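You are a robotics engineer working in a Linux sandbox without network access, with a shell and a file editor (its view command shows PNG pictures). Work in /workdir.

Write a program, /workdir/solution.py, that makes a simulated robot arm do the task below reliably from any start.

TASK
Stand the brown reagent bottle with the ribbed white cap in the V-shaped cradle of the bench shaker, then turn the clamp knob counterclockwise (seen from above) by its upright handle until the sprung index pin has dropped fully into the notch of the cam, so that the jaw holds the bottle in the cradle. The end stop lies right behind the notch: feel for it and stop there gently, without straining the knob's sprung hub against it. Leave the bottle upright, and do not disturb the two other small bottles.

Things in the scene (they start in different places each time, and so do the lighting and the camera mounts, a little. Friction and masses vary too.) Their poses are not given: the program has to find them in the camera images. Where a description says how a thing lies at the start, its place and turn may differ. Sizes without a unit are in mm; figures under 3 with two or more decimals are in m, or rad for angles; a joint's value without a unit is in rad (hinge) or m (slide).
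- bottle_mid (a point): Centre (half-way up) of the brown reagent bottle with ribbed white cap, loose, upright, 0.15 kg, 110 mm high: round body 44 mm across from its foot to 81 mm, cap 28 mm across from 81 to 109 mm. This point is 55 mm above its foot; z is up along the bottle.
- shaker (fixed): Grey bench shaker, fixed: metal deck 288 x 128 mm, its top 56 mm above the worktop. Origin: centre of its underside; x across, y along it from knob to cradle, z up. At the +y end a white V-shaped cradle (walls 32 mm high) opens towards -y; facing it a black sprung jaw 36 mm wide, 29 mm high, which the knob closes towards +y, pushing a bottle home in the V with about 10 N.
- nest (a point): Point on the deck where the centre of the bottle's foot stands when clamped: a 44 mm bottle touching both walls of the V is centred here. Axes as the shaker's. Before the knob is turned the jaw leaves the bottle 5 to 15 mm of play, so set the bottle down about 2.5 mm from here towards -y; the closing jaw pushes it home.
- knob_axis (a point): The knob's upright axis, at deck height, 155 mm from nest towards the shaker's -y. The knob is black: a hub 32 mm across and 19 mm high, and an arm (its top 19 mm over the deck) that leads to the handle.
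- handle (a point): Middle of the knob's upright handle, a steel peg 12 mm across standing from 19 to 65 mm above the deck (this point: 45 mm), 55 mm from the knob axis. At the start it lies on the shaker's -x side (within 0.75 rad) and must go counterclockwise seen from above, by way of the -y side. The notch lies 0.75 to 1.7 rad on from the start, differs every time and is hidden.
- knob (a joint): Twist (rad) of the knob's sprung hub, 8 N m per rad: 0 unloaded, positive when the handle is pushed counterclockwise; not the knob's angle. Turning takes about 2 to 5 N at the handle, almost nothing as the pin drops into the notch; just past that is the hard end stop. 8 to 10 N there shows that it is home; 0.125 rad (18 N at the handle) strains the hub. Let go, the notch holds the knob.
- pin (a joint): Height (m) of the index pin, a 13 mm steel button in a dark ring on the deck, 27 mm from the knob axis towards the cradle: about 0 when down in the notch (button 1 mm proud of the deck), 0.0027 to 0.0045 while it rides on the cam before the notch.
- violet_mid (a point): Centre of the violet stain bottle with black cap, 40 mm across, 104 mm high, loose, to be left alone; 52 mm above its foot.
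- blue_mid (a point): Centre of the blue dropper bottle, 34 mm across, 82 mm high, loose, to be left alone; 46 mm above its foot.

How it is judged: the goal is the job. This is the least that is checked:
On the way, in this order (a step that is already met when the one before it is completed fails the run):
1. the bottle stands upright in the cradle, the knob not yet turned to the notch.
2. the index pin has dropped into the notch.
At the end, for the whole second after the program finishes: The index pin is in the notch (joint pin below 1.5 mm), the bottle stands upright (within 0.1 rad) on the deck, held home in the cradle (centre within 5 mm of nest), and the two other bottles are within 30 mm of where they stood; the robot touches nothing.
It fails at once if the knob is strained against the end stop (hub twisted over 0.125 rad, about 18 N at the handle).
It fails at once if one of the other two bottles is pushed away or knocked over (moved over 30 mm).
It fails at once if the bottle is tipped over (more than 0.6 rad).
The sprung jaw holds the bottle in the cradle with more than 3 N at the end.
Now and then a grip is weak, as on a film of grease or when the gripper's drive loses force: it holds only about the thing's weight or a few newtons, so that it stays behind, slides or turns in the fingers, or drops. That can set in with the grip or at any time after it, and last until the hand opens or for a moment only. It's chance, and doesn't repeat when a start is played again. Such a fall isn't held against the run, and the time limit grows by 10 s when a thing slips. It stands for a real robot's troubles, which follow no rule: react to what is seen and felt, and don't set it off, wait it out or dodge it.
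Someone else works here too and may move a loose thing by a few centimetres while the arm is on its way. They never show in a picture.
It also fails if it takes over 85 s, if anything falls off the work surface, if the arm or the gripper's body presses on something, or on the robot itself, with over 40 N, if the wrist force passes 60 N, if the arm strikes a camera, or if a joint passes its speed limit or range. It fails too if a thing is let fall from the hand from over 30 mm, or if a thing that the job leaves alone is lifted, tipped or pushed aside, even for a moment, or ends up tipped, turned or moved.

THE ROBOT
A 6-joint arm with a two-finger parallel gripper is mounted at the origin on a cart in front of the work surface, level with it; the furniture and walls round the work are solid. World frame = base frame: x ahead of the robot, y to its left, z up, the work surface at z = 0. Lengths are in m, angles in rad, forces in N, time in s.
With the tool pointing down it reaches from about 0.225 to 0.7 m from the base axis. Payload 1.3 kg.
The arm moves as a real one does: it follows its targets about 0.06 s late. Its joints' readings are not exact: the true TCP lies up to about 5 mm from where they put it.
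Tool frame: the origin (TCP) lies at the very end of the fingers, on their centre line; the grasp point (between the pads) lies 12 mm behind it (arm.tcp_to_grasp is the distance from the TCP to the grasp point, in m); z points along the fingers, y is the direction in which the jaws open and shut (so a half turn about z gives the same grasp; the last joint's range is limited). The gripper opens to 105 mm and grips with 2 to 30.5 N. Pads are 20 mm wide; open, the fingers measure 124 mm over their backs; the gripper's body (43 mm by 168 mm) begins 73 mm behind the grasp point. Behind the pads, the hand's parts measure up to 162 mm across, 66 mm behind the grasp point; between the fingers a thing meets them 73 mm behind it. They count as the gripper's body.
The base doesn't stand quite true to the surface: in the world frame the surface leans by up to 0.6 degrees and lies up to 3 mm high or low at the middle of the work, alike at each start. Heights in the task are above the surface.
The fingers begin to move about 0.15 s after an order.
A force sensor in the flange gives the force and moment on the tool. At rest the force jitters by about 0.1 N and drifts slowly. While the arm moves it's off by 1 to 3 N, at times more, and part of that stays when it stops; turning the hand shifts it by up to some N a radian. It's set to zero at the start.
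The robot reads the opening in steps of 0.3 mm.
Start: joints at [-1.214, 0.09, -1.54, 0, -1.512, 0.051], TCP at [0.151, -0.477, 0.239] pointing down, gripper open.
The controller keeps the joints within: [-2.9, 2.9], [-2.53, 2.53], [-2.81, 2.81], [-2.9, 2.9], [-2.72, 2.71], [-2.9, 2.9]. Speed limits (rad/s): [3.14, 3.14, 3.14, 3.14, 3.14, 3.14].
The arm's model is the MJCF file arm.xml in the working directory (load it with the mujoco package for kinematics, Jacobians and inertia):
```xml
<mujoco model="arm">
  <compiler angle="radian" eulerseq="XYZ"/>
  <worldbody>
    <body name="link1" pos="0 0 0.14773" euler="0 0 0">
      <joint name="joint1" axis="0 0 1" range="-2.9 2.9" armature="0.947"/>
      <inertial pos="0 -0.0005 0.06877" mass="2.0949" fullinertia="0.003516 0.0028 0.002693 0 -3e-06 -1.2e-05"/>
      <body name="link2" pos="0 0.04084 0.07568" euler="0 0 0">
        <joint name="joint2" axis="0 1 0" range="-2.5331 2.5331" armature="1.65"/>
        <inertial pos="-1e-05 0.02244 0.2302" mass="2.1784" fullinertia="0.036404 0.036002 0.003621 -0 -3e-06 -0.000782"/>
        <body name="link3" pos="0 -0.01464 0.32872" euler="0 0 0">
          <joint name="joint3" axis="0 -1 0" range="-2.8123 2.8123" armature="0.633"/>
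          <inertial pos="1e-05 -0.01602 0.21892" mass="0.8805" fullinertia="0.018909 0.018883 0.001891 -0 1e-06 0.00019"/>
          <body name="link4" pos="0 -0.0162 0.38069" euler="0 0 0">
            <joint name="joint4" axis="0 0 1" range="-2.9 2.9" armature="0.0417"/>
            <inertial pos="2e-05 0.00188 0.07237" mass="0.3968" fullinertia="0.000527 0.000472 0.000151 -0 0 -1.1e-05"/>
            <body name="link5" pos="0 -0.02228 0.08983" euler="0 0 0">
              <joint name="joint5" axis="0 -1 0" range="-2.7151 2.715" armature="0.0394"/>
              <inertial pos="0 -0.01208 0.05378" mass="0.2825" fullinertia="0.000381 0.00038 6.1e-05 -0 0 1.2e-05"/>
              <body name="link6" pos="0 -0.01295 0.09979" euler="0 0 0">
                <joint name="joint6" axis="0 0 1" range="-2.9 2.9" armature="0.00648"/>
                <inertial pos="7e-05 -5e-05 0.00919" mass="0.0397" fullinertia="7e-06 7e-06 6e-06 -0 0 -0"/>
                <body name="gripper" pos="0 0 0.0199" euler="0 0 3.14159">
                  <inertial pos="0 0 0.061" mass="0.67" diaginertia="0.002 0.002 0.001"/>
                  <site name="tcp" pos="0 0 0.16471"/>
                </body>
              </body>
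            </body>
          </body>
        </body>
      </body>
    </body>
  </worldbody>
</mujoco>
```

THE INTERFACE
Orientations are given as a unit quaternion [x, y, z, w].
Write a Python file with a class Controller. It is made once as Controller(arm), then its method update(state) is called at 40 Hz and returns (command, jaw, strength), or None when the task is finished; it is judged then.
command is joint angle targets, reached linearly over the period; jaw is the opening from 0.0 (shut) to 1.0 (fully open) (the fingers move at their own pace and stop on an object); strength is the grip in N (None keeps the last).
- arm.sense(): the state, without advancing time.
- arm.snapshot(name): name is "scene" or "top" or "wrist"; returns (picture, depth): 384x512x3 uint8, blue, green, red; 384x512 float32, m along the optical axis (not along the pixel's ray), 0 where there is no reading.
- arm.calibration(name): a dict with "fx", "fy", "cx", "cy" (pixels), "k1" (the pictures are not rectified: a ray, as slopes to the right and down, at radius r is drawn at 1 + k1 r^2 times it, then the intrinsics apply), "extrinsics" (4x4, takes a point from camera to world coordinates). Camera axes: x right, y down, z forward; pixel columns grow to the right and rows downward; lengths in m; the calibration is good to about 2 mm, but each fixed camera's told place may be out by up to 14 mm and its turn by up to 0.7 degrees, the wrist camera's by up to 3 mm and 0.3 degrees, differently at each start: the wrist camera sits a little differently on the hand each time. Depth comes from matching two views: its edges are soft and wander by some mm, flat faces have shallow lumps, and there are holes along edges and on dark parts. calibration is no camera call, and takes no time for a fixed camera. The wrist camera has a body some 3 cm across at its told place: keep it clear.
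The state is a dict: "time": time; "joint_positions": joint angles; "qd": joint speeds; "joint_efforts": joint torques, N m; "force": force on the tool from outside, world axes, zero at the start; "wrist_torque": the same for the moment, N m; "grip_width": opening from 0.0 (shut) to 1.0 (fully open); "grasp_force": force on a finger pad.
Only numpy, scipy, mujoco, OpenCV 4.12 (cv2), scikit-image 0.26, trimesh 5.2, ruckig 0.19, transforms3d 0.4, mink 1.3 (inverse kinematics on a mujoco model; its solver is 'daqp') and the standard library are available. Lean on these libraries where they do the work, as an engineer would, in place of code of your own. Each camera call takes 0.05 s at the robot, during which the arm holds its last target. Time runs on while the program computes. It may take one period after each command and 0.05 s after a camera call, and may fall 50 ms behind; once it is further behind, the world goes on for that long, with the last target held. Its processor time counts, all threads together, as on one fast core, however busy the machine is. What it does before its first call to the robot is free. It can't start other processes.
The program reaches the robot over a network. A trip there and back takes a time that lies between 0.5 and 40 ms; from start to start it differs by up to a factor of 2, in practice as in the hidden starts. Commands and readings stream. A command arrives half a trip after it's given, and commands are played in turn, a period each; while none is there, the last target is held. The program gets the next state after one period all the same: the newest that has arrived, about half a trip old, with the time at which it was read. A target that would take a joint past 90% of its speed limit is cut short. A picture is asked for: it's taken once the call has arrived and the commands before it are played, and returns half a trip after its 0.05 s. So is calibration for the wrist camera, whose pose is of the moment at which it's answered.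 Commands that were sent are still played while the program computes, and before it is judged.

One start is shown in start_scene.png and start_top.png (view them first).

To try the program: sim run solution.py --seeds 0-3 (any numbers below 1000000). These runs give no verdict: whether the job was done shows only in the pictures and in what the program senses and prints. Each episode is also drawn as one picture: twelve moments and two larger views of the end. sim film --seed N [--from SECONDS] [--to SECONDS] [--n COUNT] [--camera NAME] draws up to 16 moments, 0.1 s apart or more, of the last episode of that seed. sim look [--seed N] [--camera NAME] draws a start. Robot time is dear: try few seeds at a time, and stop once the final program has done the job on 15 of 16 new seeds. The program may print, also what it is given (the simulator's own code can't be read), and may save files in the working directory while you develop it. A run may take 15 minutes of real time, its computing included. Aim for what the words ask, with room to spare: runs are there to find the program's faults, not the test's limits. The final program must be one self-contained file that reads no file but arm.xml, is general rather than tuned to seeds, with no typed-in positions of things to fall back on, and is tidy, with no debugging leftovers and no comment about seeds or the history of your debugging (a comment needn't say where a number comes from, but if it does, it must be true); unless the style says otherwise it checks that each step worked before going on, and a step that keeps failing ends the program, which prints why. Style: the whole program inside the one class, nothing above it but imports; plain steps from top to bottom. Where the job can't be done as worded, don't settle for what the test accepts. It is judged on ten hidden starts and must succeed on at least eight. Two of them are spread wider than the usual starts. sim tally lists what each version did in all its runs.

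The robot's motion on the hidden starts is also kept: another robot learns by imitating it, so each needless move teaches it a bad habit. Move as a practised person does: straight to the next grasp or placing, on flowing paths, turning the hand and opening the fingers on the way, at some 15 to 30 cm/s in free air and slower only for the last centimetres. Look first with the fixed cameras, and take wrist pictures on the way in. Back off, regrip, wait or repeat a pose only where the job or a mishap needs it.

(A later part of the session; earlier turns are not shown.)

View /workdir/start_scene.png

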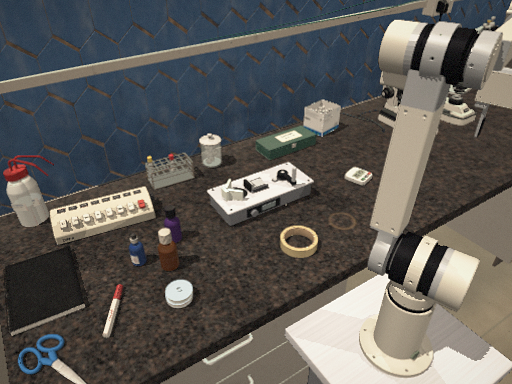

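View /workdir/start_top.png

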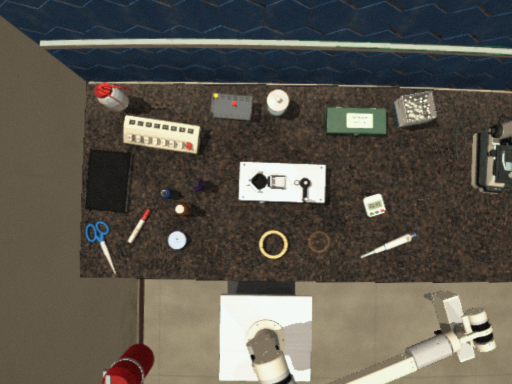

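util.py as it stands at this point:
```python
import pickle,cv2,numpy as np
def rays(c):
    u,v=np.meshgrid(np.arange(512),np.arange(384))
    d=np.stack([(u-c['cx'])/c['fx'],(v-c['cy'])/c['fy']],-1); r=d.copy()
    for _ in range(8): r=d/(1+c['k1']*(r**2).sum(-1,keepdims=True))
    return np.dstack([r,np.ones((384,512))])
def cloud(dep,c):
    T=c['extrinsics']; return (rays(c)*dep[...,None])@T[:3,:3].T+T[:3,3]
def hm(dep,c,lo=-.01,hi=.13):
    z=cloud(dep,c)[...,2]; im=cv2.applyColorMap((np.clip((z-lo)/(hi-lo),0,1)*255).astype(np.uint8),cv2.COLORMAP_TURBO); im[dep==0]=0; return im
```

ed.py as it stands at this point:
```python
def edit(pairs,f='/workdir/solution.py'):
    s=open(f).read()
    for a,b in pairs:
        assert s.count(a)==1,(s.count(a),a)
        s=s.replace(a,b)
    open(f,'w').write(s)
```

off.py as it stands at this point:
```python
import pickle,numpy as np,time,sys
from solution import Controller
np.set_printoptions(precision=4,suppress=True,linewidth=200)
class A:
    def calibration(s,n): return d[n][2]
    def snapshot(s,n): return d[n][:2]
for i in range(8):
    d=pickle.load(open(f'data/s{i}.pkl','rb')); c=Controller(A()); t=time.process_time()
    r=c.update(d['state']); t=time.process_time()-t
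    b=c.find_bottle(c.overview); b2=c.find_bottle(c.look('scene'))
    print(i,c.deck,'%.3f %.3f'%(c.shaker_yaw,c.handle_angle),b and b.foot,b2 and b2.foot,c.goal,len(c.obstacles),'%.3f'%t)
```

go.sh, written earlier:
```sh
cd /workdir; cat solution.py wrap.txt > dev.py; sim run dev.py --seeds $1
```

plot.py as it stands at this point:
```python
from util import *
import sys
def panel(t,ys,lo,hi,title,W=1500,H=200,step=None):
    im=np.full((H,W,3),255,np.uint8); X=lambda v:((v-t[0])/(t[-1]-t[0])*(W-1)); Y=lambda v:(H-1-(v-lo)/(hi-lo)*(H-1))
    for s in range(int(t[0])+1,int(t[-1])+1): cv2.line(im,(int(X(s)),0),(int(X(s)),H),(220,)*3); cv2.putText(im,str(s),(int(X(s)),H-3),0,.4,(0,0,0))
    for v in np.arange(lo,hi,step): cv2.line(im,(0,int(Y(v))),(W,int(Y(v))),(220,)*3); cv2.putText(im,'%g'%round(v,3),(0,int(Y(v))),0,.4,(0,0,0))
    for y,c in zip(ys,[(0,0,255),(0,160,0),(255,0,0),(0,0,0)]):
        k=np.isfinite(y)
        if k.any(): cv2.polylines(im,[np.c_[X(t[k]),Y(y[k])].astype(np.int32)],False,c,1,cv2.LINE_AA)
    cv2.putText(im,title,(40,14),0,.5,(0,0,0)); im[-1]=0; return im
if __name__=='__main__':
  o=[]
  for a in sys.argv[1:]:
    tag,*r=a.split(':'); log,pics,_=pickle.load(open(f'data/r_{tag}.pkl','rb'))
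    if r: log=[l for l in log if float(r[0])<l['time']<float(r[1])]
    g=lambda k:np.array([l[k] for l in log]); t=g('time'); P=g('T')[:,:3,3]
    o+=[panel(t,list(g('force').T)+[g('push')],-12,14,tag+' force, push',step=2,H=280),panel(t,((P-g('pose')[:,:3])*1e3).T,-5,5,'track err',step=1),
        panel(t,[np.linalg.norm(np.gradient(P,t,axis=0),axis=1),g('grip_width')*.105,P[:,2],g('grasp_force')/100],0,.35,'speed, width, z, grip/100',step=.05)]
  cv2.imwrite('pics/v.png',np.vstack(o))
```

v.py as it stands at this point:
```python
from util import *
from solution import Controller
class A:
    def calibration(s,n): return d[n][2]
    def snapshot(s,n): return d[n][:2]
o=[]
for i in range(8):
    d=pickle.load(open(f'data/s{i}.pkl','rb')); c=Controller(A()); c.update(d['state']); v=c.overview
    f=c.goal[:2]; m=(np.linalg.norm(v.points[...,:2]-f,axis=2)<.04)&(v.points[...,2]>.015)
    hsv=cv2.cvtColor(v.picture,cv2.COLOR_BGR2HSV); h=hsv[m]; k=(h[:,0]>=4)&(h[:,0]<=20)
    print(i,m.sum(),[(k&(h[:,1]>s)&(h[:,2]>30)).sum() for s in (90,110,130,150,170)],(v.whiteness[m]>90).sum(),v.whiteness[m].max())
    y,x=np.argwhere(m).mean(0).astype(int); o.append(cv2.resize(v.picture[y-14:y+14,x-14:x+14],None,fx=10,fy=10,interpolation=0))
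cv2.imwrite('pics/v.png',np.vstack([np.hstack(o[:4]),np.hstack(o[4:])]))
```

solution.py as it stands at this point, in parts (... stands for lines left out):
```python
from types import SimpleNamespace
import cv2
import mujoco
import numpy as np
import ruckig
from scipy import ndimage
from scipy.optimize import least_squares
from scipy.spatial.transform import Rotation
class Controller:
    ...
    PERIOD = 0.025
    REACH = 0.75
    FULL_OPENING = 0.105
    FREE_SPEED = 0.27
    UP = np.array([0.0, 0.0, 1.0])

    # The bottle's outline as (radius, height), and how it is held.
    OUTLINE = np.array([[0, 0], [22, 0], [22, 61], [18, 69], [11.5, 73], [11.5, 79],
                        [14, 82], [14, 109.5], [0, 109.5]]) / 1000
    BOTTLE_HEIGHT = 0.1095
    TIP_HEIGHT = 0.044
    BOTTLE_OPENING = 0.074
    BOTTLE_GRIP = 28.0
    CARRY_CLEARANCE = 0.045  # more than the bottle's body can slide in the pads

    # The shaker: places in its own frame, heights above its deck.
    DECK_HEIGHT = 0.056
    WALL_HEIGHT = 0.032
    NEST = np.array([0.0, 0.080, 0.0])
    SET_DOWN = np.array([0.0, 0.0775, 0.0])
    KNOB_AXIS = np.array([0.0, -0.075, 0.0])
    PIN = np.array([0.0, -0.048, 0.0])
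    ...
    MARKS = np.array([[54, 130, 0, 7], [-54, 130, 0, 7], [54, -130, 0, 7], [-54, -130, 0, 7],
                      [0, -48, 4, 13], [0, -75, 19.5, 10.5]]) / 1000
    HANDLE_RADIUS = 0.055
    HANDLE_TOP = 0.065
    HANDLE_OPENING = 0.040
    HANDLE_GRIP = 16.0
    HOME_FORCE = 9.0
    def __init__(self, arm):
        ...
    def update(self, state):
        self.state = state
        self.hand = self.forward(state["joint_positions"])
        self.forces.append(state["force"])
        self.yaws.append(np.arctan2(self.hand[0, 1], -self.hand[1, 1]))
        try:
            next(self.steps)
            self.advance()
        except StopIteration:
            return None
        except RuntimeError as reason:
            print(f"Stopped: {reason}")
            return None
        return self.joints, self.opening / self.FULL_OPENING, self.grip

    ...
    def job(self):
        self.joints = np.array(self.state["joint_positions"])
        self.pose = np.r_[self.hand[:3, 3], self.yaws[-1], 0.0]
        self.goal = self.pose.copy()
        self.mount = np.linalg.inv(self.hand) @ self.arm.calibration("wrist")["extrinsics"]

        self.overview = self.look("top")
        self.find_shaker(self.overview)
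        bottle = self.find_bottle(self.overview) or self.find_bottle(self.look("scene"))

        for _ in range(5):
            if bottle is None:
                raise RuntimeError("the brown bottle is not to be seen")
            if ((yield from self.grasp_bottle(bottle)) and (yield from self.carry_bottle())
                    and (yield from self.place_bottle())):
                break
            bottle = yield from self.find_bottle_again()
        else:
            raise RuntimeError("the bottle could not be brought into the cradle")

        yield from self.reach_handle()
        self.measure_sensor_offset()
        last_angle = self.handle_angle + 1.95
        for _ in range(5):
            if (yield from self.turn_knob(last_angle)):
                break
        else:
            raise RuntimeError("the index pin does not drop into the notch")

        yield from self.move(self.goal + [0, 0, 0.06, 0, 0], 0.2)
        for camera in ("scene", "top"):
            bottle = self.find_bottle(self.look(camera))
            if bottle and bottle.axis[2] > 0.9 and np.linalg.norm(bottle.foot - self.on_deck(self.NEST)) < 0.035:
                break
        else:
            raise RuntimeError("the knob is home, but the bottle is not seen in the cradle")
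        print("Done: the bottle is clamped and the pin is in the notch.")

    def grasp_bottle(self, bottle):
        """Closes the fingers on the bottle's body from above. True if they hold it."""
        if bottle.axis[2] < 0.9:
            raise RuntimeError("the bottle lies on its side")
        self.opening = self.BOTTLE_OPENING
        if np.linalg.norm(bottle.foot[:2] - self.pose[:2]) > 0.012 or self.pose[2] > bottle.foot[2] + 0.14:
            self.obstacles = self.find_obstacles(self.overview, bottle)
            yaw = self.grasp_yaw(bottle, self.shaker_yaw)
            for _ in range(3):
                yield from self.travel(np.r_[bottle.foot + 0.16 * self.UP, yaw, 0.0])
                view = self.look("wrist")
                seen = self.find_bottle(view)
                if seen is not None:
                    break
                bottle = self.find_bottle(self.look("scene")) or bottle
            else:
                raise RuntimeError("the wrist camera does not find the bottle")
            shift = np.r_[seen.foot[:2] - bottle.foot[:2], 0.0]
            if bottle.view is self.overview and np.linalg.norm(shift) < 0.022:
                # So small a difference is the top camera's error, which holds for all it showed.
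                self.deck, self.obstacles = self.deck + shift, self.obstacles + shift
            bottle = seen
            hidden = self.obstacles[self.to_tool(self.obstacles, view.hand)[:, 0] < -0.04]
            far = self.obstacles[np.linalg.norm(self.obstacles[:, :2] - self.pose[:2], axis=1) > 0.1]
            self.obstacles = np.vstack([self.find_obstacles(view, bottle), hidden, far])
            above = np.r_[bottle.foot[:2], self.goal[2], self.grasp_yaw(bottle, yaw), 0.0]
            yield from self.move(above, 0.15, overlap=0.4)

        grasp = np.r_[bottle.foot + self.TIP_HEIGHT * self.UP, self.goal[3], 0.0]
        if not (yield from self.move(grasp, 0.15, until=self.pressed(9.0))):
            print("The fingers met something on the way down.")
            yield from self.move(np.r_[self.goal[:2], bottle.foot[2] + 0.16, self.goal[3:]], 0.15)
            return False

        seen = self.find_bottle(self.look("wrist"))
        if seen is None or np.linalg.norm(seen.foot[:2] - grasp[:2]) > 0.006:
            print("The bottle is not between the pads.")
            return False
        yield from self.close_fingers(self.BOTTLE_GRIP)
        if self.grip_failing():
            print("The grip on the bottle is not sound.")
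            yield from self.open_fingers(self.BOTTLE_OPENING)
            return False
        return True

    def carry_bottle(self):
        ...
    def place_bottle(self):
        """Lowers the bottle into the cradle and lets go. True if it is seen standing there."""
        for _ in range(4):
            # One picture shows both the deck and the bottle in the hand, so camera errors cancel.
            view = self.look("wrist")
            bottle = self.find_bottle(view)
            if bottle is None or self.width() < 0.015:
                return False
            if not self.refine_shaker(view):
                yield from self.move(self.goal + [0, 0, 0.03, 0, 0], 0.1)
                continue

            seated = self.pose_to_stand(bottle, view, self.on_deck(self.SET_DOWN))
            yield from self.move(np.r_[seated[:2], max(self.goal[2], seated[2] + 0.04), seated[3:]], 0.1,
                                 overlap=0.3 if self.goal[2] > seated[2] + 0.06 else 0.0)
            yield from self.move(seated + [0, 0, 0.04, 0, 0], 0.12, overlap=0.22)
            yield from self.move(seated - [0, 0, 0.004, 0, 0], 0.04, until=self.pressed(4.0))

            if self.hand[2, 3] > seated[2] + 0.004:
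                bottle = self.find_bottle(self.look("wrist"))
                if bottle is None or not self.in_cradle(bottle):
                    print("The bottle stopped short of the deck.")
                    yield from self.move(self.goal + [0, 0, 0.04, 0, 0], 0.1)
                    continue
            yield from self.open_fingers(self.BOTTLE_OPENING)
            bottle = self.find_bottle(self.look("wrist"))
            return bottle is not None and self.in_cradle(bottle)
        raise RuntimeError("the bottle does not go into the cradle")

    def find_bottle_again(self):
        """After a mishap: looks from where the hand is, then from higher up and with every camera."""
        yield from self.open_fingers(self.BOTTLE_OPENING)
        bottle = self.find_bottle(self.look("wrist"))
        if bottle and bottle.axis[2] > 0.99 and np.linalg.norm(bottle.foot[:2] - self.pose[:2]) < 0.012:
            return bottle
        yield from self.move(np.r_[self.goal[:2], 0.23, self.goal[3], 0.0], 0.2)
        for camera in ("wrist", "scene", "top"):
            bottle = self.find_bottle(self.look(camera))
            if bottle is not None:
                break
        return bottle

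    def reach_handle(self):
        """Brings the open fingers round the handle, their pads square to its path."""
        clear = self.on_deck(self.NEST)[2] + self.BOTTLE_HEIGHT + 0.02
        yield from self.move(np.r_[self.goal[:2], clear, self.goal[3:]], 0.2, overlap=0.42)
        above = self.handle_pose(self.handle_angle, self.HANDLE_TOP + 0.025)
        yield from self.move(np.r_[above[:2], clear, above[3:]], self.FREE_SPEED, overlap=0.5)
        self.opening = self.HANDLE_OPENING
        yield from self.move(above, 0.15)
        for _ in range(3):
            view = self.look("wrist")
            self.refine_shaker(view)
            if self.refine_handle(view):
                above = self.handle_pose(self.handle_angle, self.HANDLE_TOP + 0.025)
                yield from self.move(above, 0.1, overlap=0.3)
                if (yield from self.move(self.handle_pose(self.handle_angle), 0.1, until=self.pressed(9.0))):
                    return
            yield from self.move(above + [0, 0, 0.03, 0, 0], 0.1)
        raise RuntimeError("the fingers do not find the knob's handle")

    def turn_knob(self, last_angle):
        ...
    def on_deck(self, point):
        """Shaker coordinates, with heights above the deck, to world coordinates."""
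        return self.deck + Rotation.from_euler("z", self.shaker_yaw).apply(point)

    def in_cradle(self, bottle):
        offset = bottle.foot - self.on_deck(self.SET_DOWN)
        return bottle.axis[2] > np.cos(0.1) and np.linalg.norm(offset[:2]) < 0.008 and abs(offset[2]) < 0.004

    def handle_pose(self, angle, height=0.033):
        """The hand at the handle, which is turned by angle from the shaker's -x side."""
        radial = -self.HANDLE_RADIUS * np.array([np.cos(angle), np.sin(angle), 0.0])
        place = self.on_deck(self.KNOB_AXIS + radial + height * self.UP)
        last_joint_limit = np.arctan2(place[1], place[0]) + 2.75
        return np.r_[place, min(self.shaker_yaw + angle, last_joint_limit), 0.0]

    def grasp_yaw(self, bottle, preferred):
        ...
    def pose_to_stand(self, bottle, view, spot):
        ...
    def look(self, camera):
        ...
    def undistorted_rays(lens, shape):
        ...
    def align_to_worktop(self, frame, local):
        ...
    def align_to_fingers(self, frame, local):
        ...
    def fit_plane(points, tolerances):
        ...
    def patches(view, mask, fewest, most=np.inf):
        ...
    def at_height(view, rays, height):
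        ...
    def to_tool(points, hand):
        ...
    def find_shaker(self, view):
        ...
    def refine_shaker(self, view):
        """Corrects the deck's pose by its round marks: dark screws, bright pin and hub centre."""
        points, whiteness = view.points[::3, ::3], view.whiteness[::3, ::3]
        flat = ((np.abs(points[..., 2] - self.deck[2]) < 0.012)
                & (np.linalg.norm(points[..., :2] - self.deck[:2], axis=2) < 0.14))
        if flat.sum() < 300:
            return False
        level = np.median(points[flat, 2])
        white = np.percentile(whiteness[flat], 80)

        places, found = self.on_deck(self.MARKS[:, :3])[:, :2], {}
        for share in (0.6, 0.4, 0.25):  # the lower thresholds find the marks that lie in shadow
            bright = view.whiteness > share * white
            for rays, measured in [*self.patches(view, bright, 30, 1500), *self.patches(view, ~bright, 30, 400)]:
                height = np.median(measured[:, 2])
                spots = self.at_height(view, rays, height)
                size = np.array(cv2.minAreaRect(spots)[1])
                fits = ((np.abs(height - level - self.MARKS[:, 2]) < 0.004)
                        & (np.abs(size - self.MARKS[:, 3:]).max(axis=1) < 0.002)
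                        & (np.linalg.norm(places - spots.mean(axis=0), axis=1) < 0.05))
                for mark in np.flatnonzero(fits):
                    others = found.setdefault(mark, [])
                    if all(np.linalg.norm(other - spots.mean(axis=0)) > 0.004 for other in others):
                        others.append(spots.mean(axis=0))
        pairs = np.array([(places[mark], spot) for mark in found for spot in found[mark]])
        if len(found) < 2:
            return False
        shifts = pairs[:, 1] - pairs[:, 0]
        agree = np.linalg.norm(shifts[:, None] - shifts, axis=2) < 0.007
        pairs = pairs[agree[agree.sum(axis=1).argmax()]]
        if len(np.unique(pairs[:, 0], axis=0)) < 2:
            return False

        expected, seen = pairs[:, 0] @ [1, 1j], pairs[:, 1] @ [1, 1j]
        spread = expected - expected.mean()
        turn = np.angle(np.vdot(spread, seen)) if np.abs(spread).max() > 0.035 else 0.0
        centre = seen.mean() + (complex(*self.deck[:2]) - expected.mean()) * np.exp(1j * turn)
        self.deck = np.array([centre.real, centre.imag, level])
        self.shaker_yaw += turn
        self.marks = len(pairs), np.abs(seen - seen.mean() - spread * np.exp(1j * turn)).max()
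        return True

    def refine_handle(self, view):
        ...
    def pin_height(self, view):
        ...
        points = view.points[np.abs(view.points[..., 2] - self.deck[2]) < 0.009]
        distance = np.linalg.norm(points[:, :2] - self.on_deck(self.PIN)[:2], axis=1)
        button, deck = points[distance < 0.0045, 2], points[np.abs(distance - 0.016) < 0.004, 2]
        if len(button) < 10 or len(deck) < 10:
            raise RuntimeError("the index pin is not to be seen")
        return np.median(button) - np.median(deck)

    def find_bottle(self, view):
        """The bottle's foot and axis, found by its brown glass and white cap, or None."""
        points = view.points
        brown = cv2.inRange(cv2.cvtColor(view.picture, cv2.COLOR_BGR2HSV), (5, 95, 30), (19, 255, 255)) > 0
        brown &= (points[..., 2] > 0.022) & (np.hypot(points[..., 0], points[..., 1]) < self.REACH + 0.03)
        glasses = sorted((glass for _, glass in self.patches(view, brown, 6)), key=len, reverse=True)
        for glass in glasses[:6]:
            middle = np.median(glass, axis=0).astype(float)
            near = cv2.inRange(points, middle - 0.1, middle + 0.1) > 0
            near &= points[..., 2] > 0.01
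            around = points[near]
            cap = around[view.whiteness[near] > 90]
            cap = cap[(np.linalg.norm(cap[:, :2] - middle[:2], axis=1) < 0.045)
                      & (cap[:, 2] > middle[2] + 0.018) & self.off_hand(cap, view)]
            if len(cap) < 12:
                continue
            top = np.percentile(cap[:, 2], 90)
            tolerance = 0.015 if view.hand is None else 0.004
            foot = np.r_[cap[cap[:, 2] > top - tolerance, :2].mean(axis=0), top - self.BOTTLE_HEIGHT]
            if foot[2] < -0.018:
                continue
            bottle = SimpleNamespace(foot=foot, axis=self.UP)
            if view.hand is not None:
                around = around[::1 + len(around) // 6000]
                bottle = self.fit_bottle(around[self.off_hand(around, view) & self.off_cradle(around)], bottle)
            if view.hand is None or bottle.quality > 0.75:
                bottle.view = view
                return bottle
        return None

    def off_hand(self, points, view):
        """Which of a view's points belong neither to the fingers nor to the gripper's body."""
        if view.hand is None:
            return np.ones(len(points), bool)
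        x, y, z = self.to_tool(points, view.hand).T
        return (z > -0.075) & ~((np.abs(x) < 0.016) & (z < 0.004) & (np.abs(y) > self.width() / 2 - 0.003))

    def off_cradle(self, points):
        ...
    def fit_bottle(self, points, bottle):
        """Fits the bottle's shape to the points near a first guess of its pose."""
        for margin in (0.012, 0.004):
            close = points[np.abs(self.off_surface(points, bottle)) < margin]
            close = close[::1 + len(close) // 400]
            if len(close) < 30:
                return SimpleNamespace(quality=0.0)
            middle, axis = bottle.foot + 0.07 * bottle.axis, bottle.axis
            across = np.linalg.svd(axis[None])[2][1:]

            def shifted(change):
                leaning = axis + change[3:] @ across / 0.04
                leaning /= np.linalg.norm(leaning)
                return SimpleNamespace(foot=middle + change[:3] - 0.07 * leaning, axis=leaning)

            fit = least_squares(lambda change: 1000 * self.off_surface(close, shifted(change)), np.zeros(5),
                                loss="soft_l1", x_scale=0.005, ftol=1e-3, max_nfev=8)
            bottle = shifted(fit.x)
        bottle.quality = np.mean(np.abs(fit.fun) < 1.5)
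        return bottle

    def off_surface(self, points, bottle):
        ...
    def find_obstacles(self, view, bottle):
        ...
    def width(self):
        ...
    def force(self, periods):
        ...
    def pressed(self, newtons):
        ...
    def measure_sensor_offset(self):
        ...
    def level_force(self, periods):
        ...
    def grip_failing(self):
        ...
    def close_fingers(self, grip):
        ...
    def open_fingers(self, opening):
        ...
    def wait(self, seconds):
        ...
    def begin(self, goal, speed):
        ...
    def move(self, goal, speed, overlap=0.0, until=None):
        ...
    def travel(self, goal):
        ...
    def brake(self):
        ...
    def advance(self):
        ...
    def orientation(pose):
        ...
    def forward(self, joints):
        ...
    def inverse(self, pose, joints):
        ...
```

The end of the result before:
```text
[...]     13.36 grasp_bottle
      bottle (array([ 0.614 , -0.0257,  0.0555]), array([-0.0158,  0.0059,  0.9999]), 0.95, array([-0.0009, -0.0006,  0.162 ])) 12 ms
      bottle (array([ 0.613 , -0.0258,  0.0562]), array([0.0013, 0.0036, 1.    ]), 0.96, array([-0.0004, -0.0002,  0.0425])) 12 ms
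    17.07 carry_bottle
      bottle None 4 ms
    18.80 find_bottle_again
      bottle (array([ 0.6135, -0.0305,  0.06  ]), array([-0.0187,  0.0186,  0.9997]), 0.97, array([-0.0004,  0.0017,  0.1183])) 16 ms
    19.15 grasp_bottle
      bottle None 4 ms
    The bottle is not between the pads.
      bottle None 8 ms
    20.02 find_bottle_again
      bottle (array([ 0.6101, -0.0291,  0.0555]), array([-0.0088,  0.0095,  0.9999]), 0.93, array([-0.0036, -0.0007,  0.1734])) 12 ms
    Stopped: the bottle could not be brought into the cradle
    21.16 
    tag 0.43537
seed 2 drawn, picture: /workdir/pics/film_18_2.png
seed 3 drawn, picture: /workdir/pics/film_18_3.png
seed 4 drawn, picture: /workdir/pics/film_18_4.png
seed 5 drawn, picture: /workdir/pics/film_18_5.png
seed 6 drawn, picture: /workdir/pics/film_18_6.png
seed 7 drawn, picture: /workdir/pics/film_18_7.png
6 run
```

```bash
cd /workdir; cat > wv.py <<'E'
from util import *
import sys
o=[]
for a in sys.argv[1:]:
    tag,*r=a.split(':'); log,pics,_=pickle.load(open(f'data/r_{tag}.pkl','rb'))
    for i in (map(int,r) if r else range(len(pics))):
        im=pics[i][1].copy(); cv2.putText(im,'%s %d %.1f'%(tag,i,pics[i][4]['time']),(5,15),0,.5,(0,255,255)); o.append(im)
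while len(o)%3: o.append(o[0]*0)
cv2.imwrite('pics/v.png',np.vstack([np.hstack(o[k:k+3]) for k in range(0,len(o),3)]))
E
python3 wv.py 0.43537:1:2:3:4:5:6 0.44612:3:5:6
```

View /workdir/pics/v.png

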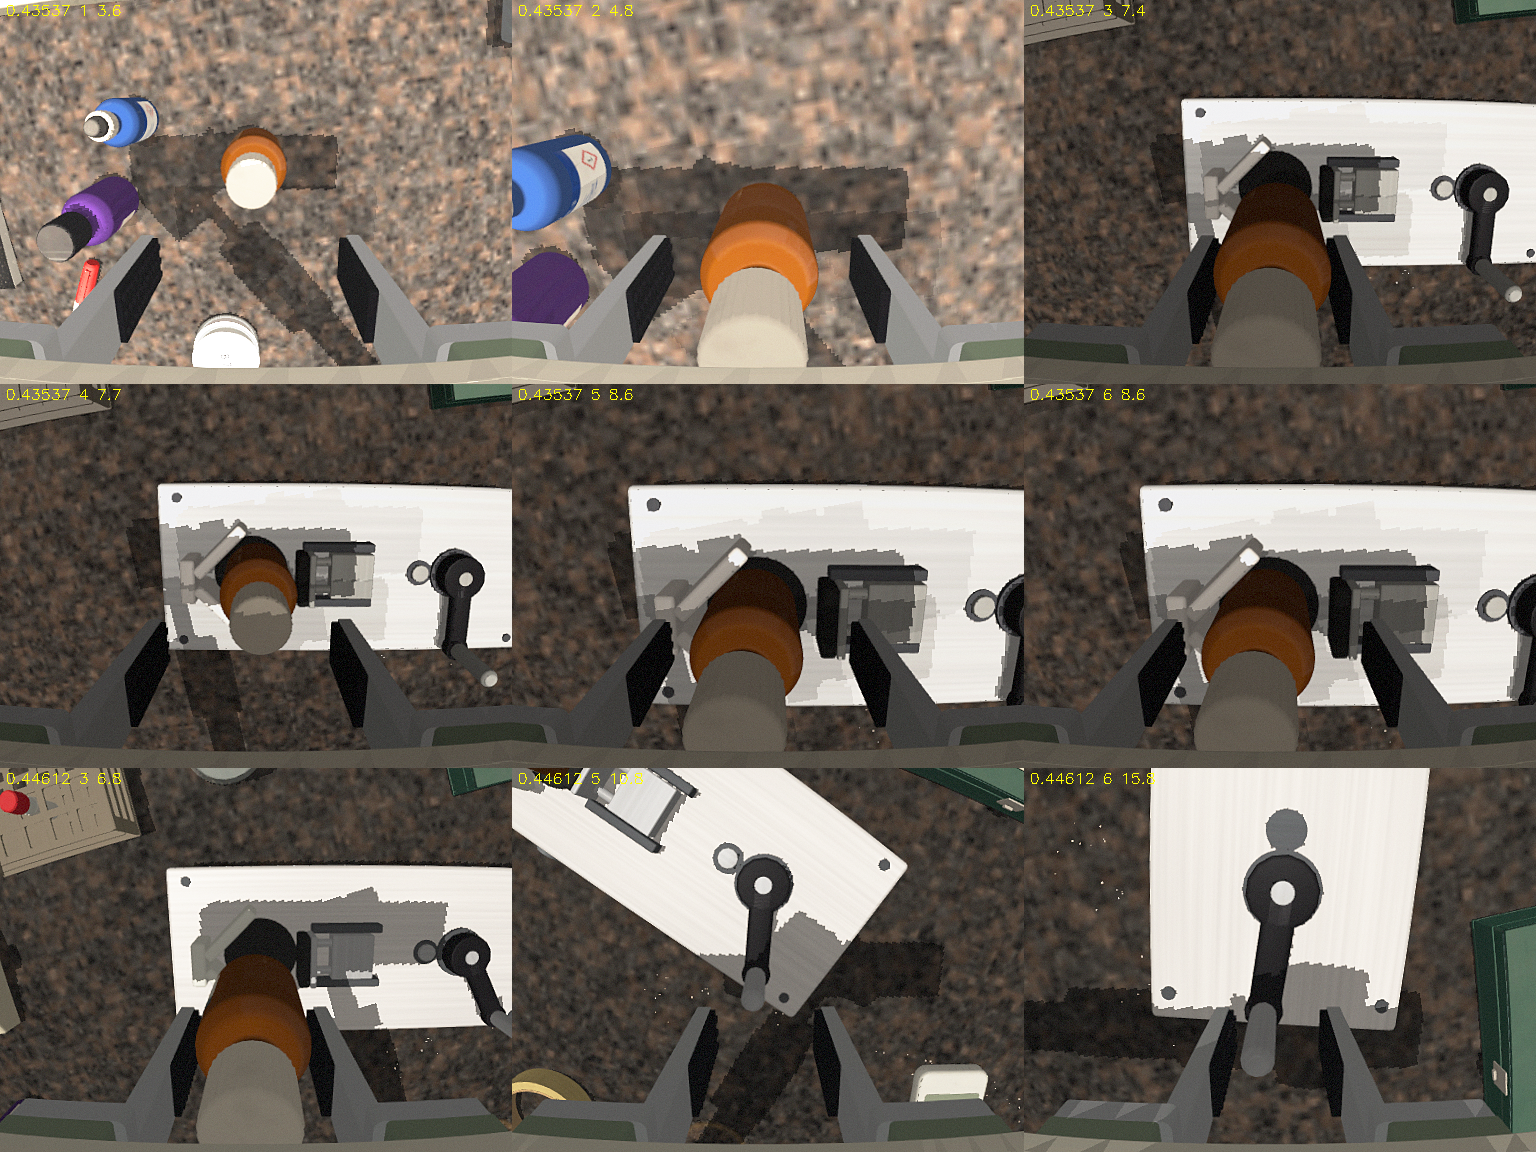

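```bash
cd /workdir; python3 - <<'E'
from ed import edit
s=open('solution.py').read()
a=s.index('    def find_bottle(self'); b=s.index('    def off_hand')
s=s[:a]+'''    def find_bottle(self, view):
        """The bottle's foot and axis, or None. Colour finds the glass, shape does the rest."""
        points = view.points
        reach = np.hypot(points[..., 0], points[..., 1])
        brown = cv2.inRange(cv2.cvtColor(view.picture, cv2.COLOR_BGR2HSV), (5, 95, 25), (19, 255, 255)) > 0
        brown &= (points[..., 2] > 0.022) & (reach > 0.18) & (reach < self.REACH + 0.03)
        glasses = sorted((glass for _, glass in self.patches(view, brown, 6)), key=len, reverse=True)
        for glass in glasses[:6]:
            middle = np.median(glass, axis=0).astype(float)
            step = 1 if len(glass) < 1500 else 2
            near = cv2.inRange(points, middle - 0.1, middle + 0.1)[::step, ::step] > 0
            around, whiteness = points[::step, ::step][near], view.whiteness[::step, ::step][near]
            loose = (around[:, 2] > 0.01) & self.off_hand(around, view) & self.off_cradle(around)
            around, whiteness = around[loose], whiteness[loose]

            cap = (np.linalg.norm(around[:, :2] - middle[:2], axis=1) < 0.04) & (around[:, 2] > middle[2] + 0.018)
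            if cap.sum() < 12:
                continue
            cap = around[cap & (whiteness >= 0.5 * np.percentile(whiteness[cap], 75))]
            top = np.percentile(cap[:, 2], 90)
            lid = cap[cap[:, 2] > top - (0.015 if view.hand is None else 0.004)]
            bottle = SimpleNamespace(foot=np.r_[lid[:, :2].mean(axis=0), top - self.BOTTLE_HEIGHT], axis=self.UP)
            if view.hand is not None:
                bottle = self.fit_bottle(around, bottle)
            if bottle and -0.018 < bottle.foot[2] < (0.08 if view.hand is None else np.inf):
                bottle.view = view
                return bottle
        return None

'''+s[b:]
a=s.index('    def find_bottle_again'); b=s.index('    def reach_handle')
s=s[:a]+'''    def find_bottle_again(self):
        """After a mishap: looks from where the empty hand is, then from higher up with every camera."""
        yield from self.open_fingers(self.BOTTLE_OPENING)
        bottle = self.find_bottle(self.look("wrist"))
        if bottle and self.between_fingers(bottle):
            return bottle
        height = bottle.foot[2] + self.LOOK_HEIGHT if bottle else 0.21
        yield from self.move(np.r_[self.goal[:2], max(height, self.goal[2]), self.goal[3], 0.0], 0.2)
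        for camera in ("wrist", "scene", "top"):
            view = self.look(camera)
            if camera == "wrist":
                self.refine_shaker(view)
            bottle = self.find_bottle(view)
            if bottle is not None:
                break
        return bottle

'''+s[b:]
open('solution.py','w').write(s)
edit([
('''                return SimpleNamespace(quality=0.0)''','''                return None'''),
('''        bottle.quality = np.mean(np.abs(fit.fun) < 1.5)
        return bottle
''','''        return bottle if np.mean(np.abs(fit.fun) < 1.5) > 0.75 else None
'''),
('''to the points near a first guess of its pose."""''','''to the points near a first guess of its pose. None if it fits badly."""'''),
('(0.6, 0.4, 0.25)','(0.6, 0.42, 0.3, 0.2)'),
('''        if np.linalg.norm(bottle.foot[:2] - self.pose[:2]) > 0.012 or self.pose[2] > bottle.foot[2] + 0.14:''','''        if not self.between_fingers(bottle):'''),
('bottle.foot + 0.16 * self.UP','bottle.foot + self.LOOK_HEIGHT * self.UP'),
('bottle.foot[2] + 0.16, self.goal[3:]','bottle.foot[2] + self.LOOK_HEIGHT, self.goal[3:]'),
('''    TIP_HEIGHT = 0.044
''','''    TIP_HEIGHT = 0.044
    LOOK_HEIGHT = 0.152
'''),
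('''    def handle_pose(''','''    def between_fingers(self, bottle):
        offset = self.pose[:3] - bottle.foot
        return bottle.axis[2] > 0.99 and np.linalg.norm(offset[:2]) < 0.012 and offset[2] < 0.11

    def handle_pose('''),
('''            if bottle is None or self.width() < 0.015:
                return False
            if not self.refine_shaker(view):
                yield from self.move(self.goal + [0, 0, 0.03, 0, 0], 0.1)
''','''            deck_seen = self.refine_shaker(view)
            if self.width() < 0.015:
                return False
            if bottle is None or not deck_seen:
                yield from self.move(self.goal + [0, 0, 0.02, 0.15, 0], 0.1)
'''),
('''            bottle = yield from self.find_bottle_again()
''','''            bottle = yield from self.find_bottle_again()
            if bottle and self.in_cradle(bottle):
                break
'''),
('''clear = self.on_deck(self.NEST)[2] + self.BOTTLE_HEIGHT + 0.02''','''clear = max(self.goal[2], self.deck[2] + self.BOTTLE_HEIGHT + 0.02)'''),
])
E
cat > off3.py <<'E'
import pickle,numpy as np,time,sys,glob
from solution import Controller
np.set_printoptions(precision=4,suppress=True,linewidth=200)
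class A:
    def calibration(s,n): return p[3]
    def snapshot(s,n): return p[1:3]
for f in ([f'data/r_{t}.pkl' for t in sys.argv[1:]] or sorted(glob.glob('data/r_*'))):
    log,pics,m=pickle.load(open(f,'rb')); c=Controller(A()); c.mount=m; o=[]
    for i,p in enumerate(pics):
        c.state=p[4]; v=c.look(p[0])
        if i==0: c.find_shaker(v)
        r=p[0]=='wrist' and c.refine_shaker(v)
        b=c.find_bottle(v); o.append(p[0][0]+('-' if not b else 'B' if b.axis[2]>.9 else 'L')+(str(getattr(c,'marks','S')[0]) if r else ' '))
        if sys.argv[1:]: print(i,p[0],b and (b.foot,b.axis))
    print(f,*o)
E
python3 off3.py; python3 off.py
sed -i "s/,round(float(getattr(b,'quality',-1)),2)//" wrap.txt; sh go.sh 7-14 > out.txt; grep -v "bottle (\|handle True\|picture\|^ *[0-9.]* move" out.txt
```

```text
data/r_0.41668.pkl tB  wB  wB  wB3 wB3 wB3 wL2 sB 
data/r_0.42089.pkl tB  wB2 wB  wB  wB  wB3 wB2 w-4 w-3 sB 
data/r_0.42914.pkl tB  wB  wB  wB4 wB2 w-4 w-3 sB 
data/r_0.43537.pkl tB  wB  wB  wB4 wB5 wB3 wB3 wB6 wB6 wB2 wB2 wB5 wB6 wB2 wB4 wB5 wB4 wB4 wB6
data/r_0.43605.pkl tB  wB  wB  wB4 wB3 wB4 w- 
data/r_0.43992.pkl tB  wB  wB  wB3 wB3 w-4 w-2 sB 
data/r_0.44349.pkl tB  wB  wB  wB3 wB2 w-3 w-2 sB 
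data/r_0.44612.pkl tB  wB  wB  wB3 wB2 w-4 w-3
0 [ 0.6188 -0.0726  0.056 ] -0.300 0.619 [ 0.4624  0.1846 -0.0049] [ 0.4474  0.1707 -0.0007] [ 0.4624  0.1846  0.2372 -0.3002  0.    ] 11227 0.020
1 [0.6188 0.0116 0.056 ] 0.223 -0.316 [ 0.5316  0.3909 -0.0001] [ 0.5412  0.3844 -0.0027] [0.5316 0.3909 0.2372 0.2227 0.    ] 11647 0.019
2 [ 0.4884 -0.0526  0.056 ] -0.250 0.280 [0.4914 0.2616 0.0007] [ 0.4824  0.2693 -0.0017] [ 0.4914  0.2616  0.2372 -0.25    0.    ] 11114 0.017
3 [ 0.6025 -0.1611  0.056 ] 0.021 -0.465 [ 0.5098  0.2349 -0.0035] [ 0.512   0.2436 -0.0021] [0.5098 0.2349 0.2372 0.0206 0.    ] 11257 0.017
4 [0.585  0.0073 0.056 ] -0.263 -0.013 [ 0.5318  0.2649 -0.0012] [ 0.53    0.2729 -0.0059] [ 0.5318  0.2649  0.2372 -0.2633  0.    ] 11289 0.017
5 [ 0.5598 -0.0799  0.056 ] -0.149 -0.591 [ 0.5917  0.3388 -0.0041] [ 0.5969  0.3507 -0.0026] [ 0.5917  0.3388  0.2372 -0.1492  0.    ] 11048 0.017
6 [ 0.5769 -0.0801  0.056 ] -0.085 0.539 [ 0.6218  0.1716 -0.0031] [ 0.6362  0.1741 -0.0037] [ 0.6218  0.1716  0.2372 -0.0849  0.    ] 11533 0.020
7 [ 0.5831 -0.1021  0.056 ] -0.169 0.012 [ 0.4898  0.2545 -0.0021] [ 0.4991  0.2524 -0.0018] [ 0.4898  0.2545  0.2372 -0.1686  0.    ] 11864 0.020
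seed 7: ran (21.31 s)
  peaks (forces smoothed over 0.04 s; joint_speed as a share of its limit): {'wrist_N': 11.67, 'joint_speed': 0.26}
  printed:
      shaker [ 0.5831 -0.1021  0.056 ] -0.169 0.012
    0.00 grasp_bottle
    5.28 carry_bottle
    The grip gave way in the lift: setting the bottle down.
      5.51 weak True 10.6 N 43.9 mm
      5.88 weak False 10.4 N 43.9 mm
      from nest [-150.2384  256.5302  -57.3378]
    6.18 grasp_bottle
    6.92 carry_bottle
      shaker True [ 0.5999 -0.1037  0.0561] -0.170 (4, np.float64(0.000317975915517835))
    9.02 place_bottle
      from nest [ 1.3107 -2.4349 -0.1819]
    10.94 reach_handle
      shaker True [ 0.5994 -0.1018  0.0555] -0.170 (4, np.float64(0.00018985688145637267))
    13.53 turn_knob
      pin 0.93 mm angle 1.669
    Done: the bottle is clamped and the pin is in the notch.
    19.96 
    tag 0.43537
seed 8: ran (19.2 s)
  peaks (forces smoothed over 0.04 s; joint_speed as a share of its limit): {'wrist_N': 10.49, 'joint_speed': 0.33}; upsets: ['reagent_amber was moved 16 mm at 2.9 s']
  printed:
      shaker [ 0.4823 -0.0906  0.056 ] 0.134 0.284
    0.00 grasp_bottle
    4.98 carry_bottle
    The grip gave way in the lift: setting the bottle down.
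      5.21 weak True 11.5 N 43.6 mm
      5.58 weak False 11.3 N 43.9 mm
      from nest [  3.5054 187.7614 -57.3306]
    5.88 grasp_bottle
    6.59 carry_bottle
      shaker True [ 0.4892 -0.0893  0.0556] 0.134 (3, np.float64(8.990793274374725e-05))
    8.29 place_bottle
      from nest [ 1.0055 -3.0785 -0.2153]
    10.37 reach_handle
      shaker True [ 0.4895 -0.0872  0.0552] 0.135 (4, np.float64(0.00024875107310504547))
    12.94 turn_knob
      pin 1.05 mm angle 1.348
    Done: the bottle is clamped and the pin is in the notch.
    17.85 
    tag 0.41538
seed 9: ran (20.0 s)
  peaks (forces smoothed over 0.04 s; joint_speed as a share of its limit): {'wrist_N': 11.77, 'joint_speed': 0.34}; upsets: ['reagent_amber was moved 22 mm at 3.9 s']
  printed:
      shaker [0.6057 0.0625 0.056 ] 0.123 0.389
    0.00 grasp_bottle
    6.06 carry_bottle
      shaker True [0.6023 0.0521 0.0575] 0.131 (4, np.float64(0.0012784882542341285))
    8.31 place_bottle
      from nest [ 1.1237 -2.9573 -1.4458]
    10.52 reach_handle
      shaker True [0.6013 0.0529 0.0571] 0.132 (4, np.float64(0.0004990859252017707))
    13.22 turn_knob
      pin 0.93 mm angle 1.697
    Done: the bottle is clamped and the pin is in the notch.
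    18.65 
    tag 0.41934
seed 10: ran (19.44 s)
  peaks (forces smoothed over 0.04 s; joint_speed as a share of its limit): {'wrist_N': 10.19, 'joint_speed': 0.27}
  printed:
      shaker [ 0.6128 -0.099   0.056 ] -0.219 -0.299
    0.00 grasp_bottle
    5.26 carry_bottle
      shaker True [ 0.6196 -0.0936  0.0555] -0.215 (4, np.float64(0.0010130056125033538))
    7.61 place_bottle
      from nest [ 1.2516 -2.4728 -0.9387]
    9.63 reach_handle
      shaker True [ 0.6188 -0.0928  0.0552] -0.213 (5, np.float64(0.0013171968355962303))
    12.27 turn_knob
      pin 0.83 mm angle 1.191
    Done: the bottle is clamped and the pin is in the notch.
    18.09 
    tag 0.42987
seed 11: ran (22.14 s)
  peaks (forces smoothed over 0.04 s; joint_speed as a share of its limit): {'wrist_N': 10.92, 'joint_speed': 0.32}
  printed:
      shaker [ 0.6203 -0.1181  0.056 ] -0.282 -0.037
    0.00 grasp_bottle
    5.46 carry_bottle
    The grip gave way in the lift: setting the bottle down.
      5.68 weak True 8.1 N 43.9 mm
      5.96 weak False 8.0 N 43.9 mm
      from nest [-259.4879  249.0571  -59.0571]
    6.26 grasp_bottle
    6.96 carry_bottle
      shaker True [ 0.6324 -0.1235  0.0558] -0.281 (3, np.float64(0.0006054652090110358))
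    9.46 place_bottle
      from nest [ 1.3088 -2.2274 -1.0049]
    11.43 reach_handle
      shaker True [ 0.6321 -0.1222  0.0546] -0.281 (4, np.float64(0.00024365150467014462))
    13.97 turn_knob
      pin 1.01 mm angle 1.682
    Done: the bottle is clamped and the pin is in the notch.
    20.79 
    tag 0.41337
seed 12: ran (19.49 s)
  peaks (forces smoothed over 0.04 s; joint_speed as a share of its limit): {'wrist_N': 11.54, 'joint_speed': 0.28}
  printed:
      shaker [ 0.465  -0.0549  0.056 ] -0.209 -0.352
    0.00 grasp_bottle
    5.36 carry_bottle
      shaker True [ 0.4788 -0.0606  0.0578] -0.199 (3, np.float64(0.0008161725094735919))
    7.46 place_bottle
      from nest [ 0.5419 -2.3946 -0.9051]
    9.38 reach_handle
      shaker True [ 0.4788 -0.0594  0.0575] -0.199 (4, np.float64(0.0008192688655849351))
    11.94 turn_knob
      pin 0.98 mm angle 1.255
    Done: the bottle is clamped and the pin is in the notch.
    18.14 
    tag 0.41703
seed 13: ran (21.17 s)
  peaks (forces smoothed over 0.04 s; joint_speed as a share of its limit): {'wrist_N': 11.88, 'joint_speed': 0.28}; upsets: ['reagent_amber was moved 32 mm at 3.4 s']
  printed:
      shaker [0.513  0.0118 0.056 ] -0.159 -0.148
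    0.00 grasp_bottle
    6.03 carry_bottle
      shaker True [0.5219 0.001  0.0559] -0.154 (3, np.float64(0.00014305474630051858))
    8.21 place_bottle
      from nest [ 1.2157 -2.2003 -0.0631]
    10.28 reach_handle
      shaker True [0.5212 0.0029 0.0553] -0.152 (3, np.float64(0.0001818918203252227))
    12.84 turn_knob
      pin 0.90 mm angle 1.698
    Done: the bottle is clamped and the pin is in the notch.
    19.82 
    tag 0.44039
seed 14: ran (17.97 s)
  peaks (forces smoothed over 0.04 s; joint_speed as a share of its limit): {'wrist_N': 10.71, 'joint_speed': 0.24}
  printed:
      shaker [ 0.564  -0.1343  0.056 ] 0.182 0.135
    0.00 grasp_bottle
    4.76 carry_bottle
      shaker True [ 0.5694 -0.1511  0.0586] 0.175 (4, np.float64(0.0018954014205918184))
    6.46 place_bottle
      from nest [ 0.8964 -2.3016 -1.818 ]
    8.39 reach_handle
      shaker True [ 0.5688 -0.1508  0.0586] 0.178 (4, np.float64(0.0008811718006435223))
    10.97 turn_knob
      pin 1.01 mm angle 1.487
    Done: the bottle is clamped and the pin is in the notch.
    16.62 
    tag 0.41538
8 run
```

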